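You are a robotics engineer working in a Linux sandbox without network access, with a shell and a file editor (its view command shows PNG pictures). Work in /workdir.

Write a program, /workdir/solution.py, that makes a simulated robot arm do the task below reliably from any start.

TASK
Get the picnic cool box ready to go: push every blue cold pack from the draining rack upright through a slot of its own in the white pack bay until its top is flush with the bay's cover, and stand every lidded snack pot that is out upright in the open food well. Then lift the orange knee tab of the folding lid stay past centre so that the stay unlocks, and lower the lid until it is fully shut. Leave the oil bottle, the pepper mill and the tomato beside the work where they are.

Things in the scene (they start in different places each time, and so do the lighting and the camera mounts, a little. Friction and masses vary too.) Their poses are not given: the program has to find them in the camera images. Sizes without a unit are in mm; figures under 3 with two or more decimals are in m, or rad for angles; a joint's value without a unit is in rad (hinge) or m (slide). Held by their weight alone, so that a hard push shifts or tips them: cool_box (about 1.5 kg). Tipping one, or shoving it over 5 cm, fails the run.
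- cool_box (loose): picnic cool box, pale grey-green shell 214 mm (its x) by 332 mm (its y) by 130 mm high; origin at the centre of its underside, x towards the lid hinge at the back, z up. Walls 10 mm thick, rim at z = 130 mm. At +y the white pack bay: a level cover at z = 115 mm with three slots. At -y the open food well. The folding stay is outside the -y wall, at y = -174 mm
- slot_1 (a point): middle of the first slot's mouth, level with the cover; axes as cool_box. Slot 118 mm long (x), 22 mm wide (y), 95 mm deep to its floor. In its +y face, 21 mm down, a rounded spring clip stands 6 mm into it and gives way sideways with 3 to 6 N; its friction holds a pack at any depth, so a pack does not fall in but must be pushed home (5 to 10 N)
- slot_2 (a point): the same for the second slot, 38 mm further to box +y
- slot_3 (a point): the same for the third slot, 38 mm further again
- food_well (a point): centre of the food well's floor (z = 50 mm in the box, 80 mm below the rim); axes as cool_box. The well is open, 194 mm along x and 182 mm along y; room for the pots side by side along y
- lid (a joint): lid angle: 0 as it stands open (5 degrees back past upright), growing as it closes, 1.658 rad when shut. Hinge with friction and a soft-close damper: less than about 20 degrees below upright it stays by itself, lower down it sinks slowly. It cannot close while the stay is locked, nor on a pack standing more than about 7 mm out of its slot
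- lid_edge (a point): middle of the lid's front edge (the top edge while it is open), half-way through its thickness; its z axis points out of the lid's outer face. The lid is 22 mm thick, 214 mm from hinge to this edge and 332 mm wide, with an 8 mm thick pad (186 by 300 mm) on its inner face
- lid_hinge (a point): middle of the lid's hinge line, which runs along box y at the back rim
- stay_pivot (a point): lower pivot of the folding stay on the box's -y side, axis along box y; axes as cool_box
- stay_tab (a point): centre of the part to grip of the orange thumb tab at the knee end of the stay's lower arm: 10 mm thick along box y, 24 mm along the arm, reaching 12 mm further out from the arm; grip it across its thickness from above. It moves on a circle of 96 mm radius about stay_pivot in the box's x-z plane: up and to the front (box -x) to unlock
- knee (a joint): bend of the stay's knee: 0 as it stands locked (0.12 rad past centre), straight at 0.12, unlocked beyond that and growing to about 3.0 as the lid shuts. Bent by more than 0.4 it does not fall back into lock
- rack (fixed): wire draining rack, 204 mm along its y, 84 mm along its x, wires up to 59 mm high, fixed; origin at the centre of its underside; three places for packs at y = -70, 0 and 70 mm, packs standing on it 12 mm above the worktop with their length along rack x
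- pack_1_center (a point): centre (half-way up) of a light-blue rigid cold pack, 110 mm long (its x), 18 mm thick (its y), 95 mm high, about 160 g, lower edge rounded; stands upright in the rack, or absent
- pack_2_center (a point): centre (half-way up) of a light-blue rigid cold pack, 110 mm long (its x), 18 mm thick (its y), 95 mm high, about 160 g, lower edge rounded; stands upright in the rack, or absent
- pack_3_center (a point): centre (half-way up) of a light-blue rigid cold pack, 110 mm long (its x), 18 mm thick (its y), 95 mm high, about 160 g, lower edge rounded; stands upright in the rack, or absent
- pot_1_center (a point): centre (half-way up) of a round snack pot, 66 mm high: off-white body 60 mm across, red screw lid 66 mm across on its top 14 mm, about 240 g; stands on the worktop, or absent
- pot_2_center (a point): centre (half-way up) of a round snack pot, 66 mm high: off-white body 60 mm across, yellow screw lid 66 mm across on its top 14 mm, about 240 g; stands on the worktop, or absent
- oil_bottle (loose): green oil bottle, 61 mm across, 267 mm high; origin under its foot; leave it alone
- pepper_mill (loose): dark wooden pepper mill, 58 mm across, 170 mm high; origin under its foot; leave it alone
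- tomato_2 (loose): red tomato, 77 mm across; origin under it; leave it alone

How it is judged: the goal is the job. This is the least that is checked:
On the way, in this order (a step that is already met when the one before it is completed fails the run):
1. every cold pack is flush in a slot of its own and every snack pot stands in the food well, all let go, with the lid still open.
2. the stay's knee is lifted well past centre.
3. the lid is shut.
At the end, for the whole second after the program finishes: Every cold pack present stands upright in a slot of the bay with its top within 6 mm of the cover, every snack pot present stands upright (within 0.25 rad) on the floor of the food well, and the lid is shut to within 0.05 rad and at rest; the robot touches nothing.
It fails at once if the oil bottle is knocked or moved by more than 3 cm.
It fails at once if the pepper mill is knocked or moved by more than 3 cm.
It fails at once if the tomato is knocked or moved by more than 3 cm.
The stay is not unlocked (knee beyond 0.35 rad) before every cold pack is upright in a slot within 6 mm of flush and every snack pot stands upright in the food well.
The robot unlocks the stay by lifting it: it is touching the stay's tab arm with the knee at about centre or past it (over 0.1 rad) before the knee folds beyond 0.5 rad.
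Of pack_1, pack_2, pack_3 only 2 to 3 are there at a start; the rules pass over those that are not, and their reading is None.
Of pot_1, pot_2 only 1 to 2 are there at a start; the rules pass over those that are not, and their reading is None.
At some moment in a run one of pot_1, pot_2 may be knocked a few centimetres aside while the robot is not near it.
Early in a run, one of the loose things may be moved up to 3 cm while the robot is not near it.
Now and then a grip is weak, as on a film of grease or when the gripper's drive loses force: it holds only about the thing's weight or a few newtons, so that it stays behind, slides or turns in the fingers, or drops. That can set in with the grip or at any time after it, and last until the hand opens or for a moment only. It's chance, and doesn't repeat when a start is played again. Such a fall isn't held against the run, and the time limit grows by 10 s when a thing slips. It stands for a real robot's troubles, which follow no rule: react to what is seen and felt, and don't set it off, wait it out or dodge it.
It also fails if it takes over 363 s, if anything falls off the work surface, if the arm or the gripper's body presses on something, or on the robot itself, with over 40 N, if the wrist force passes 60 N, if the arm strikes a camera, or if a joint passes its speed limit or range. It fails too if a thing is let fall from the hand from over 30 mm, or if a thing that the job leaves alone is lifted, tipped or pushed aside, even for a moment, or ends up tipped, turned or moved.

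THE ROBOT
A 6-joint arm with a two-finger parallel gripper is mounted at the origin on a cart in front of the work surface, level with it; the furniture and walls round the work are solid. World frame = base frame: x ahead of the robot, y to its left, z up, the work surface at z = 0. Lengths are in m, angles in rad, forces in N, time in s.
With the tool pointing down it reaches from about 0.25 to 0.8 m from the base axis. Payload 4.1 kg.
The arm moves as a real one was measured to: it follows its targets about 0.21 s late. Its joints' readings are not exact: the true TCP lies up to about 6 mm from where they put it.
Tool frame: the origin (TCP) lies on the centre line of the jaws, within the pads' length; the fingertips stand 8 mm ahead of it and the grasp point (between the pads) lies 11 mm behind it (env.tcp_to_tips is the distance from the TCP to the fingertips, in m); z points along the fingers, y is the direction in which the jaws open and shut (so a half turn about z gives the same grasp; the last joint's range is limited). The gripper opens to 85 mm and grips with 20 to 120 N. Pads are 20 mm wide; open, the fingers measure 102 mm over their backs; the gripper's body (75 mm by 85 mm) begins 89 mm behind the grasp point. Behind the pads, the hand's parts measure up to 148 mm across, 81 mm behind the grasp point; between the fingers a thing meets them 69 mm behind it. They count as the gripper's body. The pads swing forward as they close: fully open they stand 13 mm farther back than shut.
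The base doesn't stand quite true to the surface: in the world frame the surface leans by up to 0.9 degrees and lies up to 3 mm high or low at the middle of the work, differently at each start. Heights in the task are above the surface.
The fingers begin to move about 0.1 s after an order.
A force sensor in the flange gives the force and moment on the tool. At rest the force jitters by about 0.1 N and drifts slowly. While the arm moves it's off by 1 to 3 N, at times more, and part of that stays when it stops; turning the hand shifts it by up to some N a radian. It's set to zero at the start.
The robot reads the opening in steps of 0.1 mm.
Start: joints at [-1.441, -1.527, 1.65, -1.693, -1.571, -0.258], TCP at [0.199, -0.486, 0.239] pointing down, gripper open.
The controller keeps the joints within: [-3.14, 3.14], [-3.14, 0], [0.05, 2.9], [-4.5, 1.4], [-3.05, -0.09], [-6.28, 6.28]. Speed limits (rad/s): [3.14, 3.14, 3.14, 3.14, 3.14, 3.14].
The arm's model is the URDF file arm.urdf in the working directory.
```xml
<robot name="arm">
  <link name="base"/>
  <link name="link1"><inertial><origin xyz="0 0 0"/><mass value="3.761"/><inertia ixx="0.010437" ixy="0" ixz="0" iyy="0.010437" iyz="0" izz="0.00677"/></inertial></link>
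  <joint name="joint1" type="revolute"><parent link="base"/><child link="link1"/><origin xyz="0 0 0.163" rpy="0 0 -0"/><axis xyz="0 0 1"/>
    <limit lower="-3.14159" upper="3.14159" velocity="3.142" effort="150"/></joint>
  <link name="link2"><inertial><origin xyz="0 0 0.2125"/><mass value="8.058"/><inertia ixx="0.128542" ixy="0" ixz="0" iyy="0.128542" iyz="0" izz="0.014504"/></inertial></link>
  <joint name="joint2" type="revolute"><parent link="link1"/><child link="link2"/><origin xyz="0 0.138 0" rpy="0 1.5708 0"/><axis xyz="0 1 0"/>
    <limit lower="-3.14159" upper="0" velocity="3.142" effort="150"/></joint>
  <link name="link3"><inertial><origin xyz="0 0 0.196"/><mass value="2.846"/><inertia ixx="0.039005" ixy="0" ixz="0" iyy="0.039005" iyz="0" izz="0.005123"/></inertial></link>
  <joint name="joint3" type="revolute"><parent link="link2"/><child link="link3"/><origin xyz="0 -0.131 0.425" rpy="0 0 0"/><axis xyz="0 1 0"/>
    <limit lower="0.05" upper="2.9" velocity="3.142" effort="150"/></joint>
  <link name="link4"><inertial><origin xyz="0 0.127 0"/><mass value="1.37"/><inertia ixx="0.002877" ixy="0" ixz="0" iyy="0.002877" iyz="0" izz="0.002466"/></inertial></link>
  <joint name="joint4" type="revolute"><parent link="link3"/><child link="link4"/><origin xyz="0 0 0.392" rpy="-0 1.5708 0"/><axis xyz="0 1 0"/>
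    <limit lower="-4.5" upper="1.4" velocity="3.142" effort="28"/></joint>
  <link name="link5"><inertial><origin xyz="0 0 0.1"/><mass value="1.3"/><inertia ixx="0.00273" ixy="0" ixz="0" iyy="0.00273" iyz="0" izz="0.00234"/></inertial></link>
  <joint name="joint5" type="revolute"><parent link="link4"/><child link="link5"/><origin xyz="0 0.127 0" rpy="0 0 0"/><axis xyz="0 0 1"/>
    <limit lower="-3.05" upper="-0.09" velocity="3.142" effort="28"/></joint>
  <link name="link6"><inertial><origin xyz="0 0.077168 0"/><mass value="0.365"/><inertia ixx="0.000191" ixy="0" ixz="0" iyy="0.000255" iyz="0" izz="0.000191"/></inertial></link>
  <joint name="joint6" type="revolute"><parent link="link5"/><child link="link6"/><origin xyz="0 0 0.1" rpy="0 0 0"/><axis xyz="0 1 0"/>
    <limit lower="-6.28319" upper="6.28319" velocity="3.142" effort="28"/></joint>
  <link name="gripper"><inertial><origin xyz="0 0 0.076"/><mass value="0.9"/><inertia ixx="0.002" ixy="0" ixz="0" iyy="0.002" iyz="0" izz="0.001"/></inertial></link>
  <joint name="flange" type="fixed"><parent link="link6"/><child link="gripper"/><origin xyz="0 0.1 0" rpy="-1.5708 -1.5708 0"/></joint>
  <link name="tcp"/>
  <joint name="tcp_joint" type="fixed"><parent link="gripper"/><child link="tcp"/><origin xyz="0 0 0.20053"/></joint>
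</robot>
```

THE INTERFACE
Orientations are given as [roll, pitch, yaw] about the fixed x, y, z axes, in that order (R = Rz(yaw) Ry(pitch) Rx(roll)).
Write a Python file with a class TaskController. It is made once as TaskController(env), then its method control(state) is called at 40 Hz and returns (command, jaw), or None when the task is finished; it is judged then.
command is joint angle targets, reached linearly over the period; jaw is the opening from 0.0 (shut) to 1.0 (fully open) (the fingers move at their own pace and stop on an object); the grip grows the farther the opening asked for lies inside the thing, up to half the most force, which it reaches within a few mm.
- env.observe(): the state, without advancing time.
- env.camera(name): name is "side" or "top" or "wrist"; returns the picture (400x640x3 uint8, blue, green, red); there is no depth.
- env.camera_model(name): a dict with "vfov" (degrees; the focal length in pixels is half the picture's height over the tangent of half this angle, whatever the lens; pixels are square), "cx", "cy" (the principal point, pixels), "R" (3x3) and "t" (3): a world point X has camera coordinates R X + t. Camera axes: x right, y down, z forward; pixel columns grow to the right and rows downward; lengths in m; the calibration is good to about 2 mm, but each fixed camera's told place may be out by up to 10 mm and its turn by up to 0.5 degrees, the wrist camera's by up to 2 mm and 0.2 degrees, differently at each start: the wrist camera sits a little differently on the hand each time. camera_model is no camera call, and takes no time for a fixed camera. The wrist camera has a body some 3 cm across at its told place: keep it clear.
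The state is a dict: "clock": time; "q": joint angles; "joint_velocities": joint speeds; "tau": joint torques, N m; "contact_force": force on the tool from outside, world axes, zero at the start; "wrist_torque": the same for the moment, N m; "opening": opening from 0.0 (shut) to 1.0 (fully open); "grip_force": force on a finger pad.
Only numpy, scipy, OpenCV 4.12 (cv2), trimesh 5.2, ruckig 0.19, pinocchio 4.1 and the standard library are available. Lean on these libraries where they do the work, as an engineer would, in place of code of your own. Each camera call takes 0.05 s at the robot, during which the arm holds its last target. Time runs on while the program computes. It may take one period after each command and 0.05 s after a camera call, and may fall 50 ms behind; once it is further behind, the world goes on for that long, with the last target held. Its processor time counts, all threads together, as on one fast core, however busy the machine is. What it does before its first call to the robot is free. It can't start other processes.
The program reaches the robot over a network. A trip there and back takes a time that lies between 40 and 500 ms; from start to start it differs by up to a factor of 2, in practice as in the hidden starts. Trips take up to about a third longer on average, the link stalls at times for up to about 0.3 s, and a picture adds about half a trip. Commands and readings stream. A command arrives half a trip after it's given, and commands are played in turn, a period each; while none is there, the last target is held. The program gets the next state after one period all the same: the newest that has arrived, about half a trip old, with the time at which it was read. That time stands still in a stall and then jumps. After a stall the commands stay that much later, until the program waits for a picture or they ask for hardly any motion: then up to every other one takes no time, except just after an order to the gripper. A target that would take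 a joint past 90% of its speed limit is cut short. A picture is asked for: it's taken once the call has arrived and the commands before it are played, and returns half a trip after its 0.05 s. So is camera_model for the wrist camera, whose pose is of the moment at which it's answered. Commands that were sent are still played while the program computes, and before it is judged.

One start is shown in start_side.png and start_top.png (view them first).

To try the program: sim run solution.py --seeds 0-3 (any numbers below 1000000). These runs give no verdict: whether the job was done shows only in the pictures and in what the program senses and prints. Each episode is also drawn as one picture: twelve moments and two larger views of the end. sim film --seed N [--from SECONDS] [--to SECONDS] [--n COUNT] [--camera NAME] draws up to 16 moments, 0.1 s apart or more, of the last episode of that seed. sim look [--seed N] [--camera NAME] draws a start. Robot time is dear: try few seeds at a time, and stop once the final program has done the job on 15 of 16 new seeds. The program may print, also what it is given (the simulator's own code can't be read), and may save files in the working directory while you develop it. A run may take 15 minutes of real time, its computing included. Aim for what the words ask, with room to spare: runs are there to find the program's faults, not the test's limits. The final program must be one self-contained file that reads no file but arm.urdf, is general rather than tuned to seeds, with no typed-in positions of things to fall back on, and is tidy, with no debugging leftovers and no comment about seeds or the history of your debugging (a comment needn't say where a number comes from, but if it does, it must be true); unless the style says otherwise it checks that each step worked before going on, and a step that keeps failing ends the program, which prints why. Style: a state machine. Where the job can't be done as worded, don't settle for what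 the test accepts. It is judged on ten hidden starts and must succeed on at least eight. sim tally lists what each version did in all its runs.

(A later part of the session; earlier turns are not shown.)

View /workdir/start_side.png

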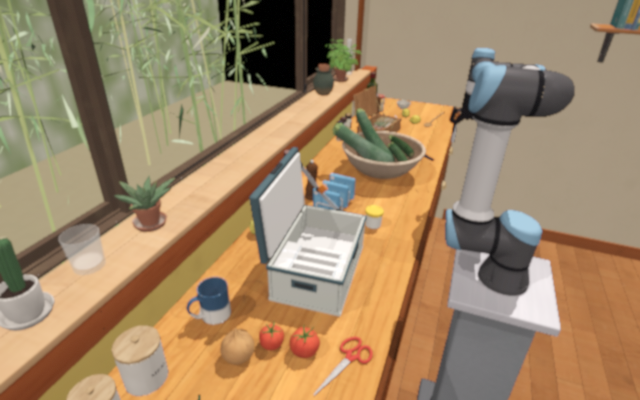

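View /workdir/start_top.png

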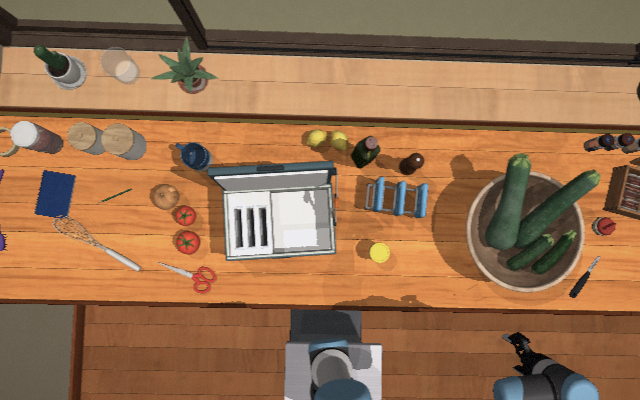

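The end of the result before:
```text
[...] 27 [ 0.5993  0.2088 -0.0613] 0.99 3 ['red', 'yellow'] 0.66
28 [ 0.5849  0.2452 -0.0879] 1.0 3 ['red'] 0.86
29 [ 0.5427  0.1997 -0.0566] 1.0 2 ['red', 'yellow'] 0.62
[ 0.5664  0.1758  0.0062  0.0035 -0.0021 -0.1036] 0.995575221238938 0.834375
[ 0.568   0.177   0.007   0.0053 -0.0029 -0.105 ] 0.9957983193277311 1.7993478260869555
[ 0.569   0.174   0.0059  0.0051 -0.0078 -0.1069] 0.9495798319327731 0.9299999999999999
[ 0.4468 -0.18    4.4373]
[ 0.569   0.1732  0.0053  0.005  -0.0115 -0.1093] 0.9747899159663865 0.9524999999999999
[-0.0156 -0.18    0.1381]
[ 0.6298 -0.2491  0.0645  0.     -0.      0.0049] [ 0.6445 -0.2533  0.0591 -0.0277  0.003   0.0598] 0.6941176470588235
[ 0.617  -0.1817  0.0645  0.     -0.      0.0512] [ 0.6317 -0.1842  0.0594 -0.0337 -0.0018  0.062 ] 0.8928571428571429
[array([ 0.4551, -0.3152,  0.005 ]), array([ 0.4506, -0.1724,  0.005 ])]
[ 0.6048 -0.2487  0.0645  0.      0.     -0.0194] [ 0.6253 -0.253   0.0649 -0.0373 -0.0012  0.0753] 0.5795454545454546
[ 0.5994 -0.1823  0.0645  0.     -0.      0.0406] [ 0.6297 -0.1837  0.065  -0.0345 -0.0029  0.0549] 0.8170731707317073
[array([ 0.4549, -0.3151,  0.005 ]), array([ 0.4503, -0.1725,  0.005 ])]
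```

```bash
cd /workdir; time sim run dev.py --seeds 0
```

```text
seed 0: ran (107.31 s, 2.06 s of it while the program computed)
  peaks (forces smoothed over 0.04 s; joint_speed as a share of its limit): {'wrist_N': 17.13, 'joint_speed': 0.46}
  printed:
    0.1 survey 
       #0 survey box_edges [571.2 179.7   1.2] [ 0.     0.    -0.123] q=1.00
        find_pot red [ 0.4532 -0.3101  0.0012]
        find_pot yellow [ 0.4514 -0.1676  0.0012]
    0.3 inspect 
        move 0.3-5.7 lim None ok=True peak [  5.6 -14.5  -0.2] at box [ 25.   74.9 260. ] w=84.9
       #1 inspect box_edges [571.3 176.1   7.3] [ 0.009  0.    -0.104] q=0.97
    5.7 pick_pack 
       #2 pick_pack pack_edges [ 627.8 -186.8   55.5] [-0.017  0.     0.076] q=0.94
        move 11.2-12.9 lim 12 ok=True peak [0.1 0.6 1.5] at box [  93.6 -354.    68.7] w=44.0
    13.9 carry_pack 
       #3 carry_pack pack_edges [  1.6   0.3 -18.3] [-0.001  0.004  0.   ] q=0.96
    19.1 insert_pack 
       #4 insert_pack pack_edges [  0.9   0.8 -15.4] [0.003 0.005 0.   ] q=0.96
       #4 insert_pack box_edges [571.2 176.9   7.1] [ 0.011 -0.004 -0.105] q=0.99
       #5 insert_pack pack_edges [  0.7   0.8 -14.6] [ 0.003  0.005 -0.   ] q=0.91
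       #5 insert_pack box_edges [571.3 177.5   6.3] [ 0.015 -0.007 -0.105] q=0.99
        move 22.1-26.2 lim 10 ok=True peak [ 0.1 -1.2 -0.5] at box [-10.8  50.2 169. ] w=17.1
        move 26.2-29.9 lim 28 ok=True peak [-0.7 -4.2  2.9] at box [-10.7  49.7 129.6] w=17.1
    30.3 inspect 
       #6 inspect box_edges [572.  177.4   6.6] [ 0.012 -0.006 -0.105] q=0.84
    32.9 press_pack (0.051, np.float64(0.058))
        move 34.7-37.6 lim 25 ok=True peak [-0.2 -0.8  1.9] at box [-10.   50.9 129.2] w=0.0
        move 37.6-44.5 lim 22 ok=False peak [-5.3 -1.6 14.2] at box [ -9.7  50.9 121.9] w=0.0
    44.5 inspect 
       #7 inspect box_edges [572.  177.4   6.6] [ 0.012 -0.006 -0.105] q=0.95
    47.2 press_pack (0.051, np.float64(0.008))
        move 49.1-50.4 lim 25 ok=True peak [ 0.4 -0.2 -1.1] at box [-10.   51.  129.1] w=0.0
        move 50.4-57.0 lim 22 ok=False peak [-6.5 -2.7 14.8] at box [ -9.8  51.  121.9] w=0.0
    57.0 inspect 
       #8 inspect box_edges [572.  177.4   6.6] [ 0.012 -0.006 -0.105] q=0.95
    59.6 press_pack (0.051, np.float64(0.008))
        move 61.5-62.8 lim 25 ok=True peak [-0.4 -1.1 -0.1] at box [-10.   51.  129.1] w=0.0
        move 62.8-69.5 lim 22 ok=False peak [-6.6 -2.8 15.8] at box [ -9.9  51.  121.9] w=0.0
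    69.5 inspect 
       #9 inspect box_edges [572.  177.4   6.6] [ 0.012 -0.006 -0.105] q=0.95
    72.1 press_pack (0.051, np.float64(0.008))
        move 74.1-75.5 lim 25 ok=True peak [ 0.6  0.8 -0.9] at box [-10.   51.  129.1] w=0.0
        move 75.5-82.1 lim 22 ok=False peak [-7.1 -1.8 15.3] at box [ -9.9  51.  122. ] w=0.0
    82.1 inspect 
       #10 inspect box_edges [572.  177.4   6.6] [ 0.012 -0.006 -0.105] q=0.96
    84.7 press_pack (0.051, np.float64(0.008))
    84.7 s, press_pack: the pack does not stay flush
    84.7 inspect 
       #11 inspect box_edges [572.  177.4   6.6] [ 0.012 -0.006 -0.105] q=0.95
    85.7 press_pack (0.051, np.float64(0.008))
    85.7 s, press_pack: the pack does not stay flush
    85.7 inspect 
       #12 inspect box_edges [572.  177.4   6.6] [ 0.012 -0.006 -0.105] q=0.95
    86.6 press_pack (0.051, np.float64(0.008))
    86.6 s, press_pack: the pack does not stay flush
    86.6 inspect 
       #13 inspect box_edges [572.  177.4   6.6] [ 0.012 -0.006 -0.105] q=0.95
    87.5 pick_pack 
       #14 pick_pack pack_edges [ 640.7 -256.3   57. ] [-0.023 -0.003  0.073] q=0.88
        move 93.1-94.8 lim 12 ok=True peak [-1.1  0.5  0.8] at box [ 114.  -422.7   72.1] w=44.0
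    95.6 carry_pack 
       #15 carry_pack pack_edges [  1.4   0.7 -17.9] [-0.001 -0.001  0.002] q=0.99
    101.0 insert_pack 
       #16 insert_pack pack_edges [  0.3   1.5 -17.8] [-0.    -0.009  0.002] q=0.72
       #16 insert_pack pack_edges [-6.6  2.3 37. ] [ 0.    -0.003  0.002] q=0.74
       #16 insert_pack box_edges [571.9 178.1   6.8] [ 0.012 -0.004 -0.106] q=0.96
       #17 insert_pack pack_edges [-6.9  2.3 37.1] [ 0.    -0.003  0.001] q=0.45
       #17 insert_pack pack_edges [-17.1   2.9  73.6] [ 0.001 -0.14   0.004] q=0.53
       #17 insert_pack box_edges [571.9 178.1   6.8] [ 0.012 -0.004 -0.106] q=0.29
    104.4 s, insert_pack: the box's edges are not where they should be
    104.4 insert_pack 
       #18 insert_pack pack_edges [-17.2   2.9  73.2] [ 0.001 -0.139  0.006] q=0.55
       #18 insert_pack pack_edges [-17.1   2.9  73.4] [ 0.001 -0.141  0.005] q=0.58
       #18 insert_pack box_edges [571.9 178.1   6.8] [ 0.012 -0.004 -0.106] q=0.30
    104.4 s, insert_pack: the box's edges are not where they should be
    104.4 insert_pack 
       #19 insert_pack pack_edges [-17.1   2.9  73.2] [ 0.001 -0.141  0.007] q=0.58
       #19 insert_pack pack_edges [-17.1   2.9  73. ] [ 0.001 -0.14   0.007] q=0.57
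       #19 insert_pack box_edges [571.9 178.1   6.8] [ 0.012 -0.004 -0.106] q=0.30
    104.4 s, insert_pack: the box's edges are not where they should be
    104.4 insert_pack 
       #20 insert_pack pack_edges [-17.    2.9  73.1] [ 0.001 -0.14   0.008] q=0.55
       #20 insert_pack pack_edges [-17.1   3.   73.2] [ 0.001 -0.14   0.008] q=0.61
       #20 insert_pack box_edges [571.9 178.1   6.8] [ 0.012 -0.004 -0.106] q=0.29
    104.4 s, insert_pack: the box's edges are not where they should be
    Giving up: insert_pack keeps failing.
    saved d/r_71809.pkl
seed 0 drawn, picture: /workdir/pics/film_3_0.png
1 run

real	3m24.392s
user	0m0.054s
sys	0m0.017s
```

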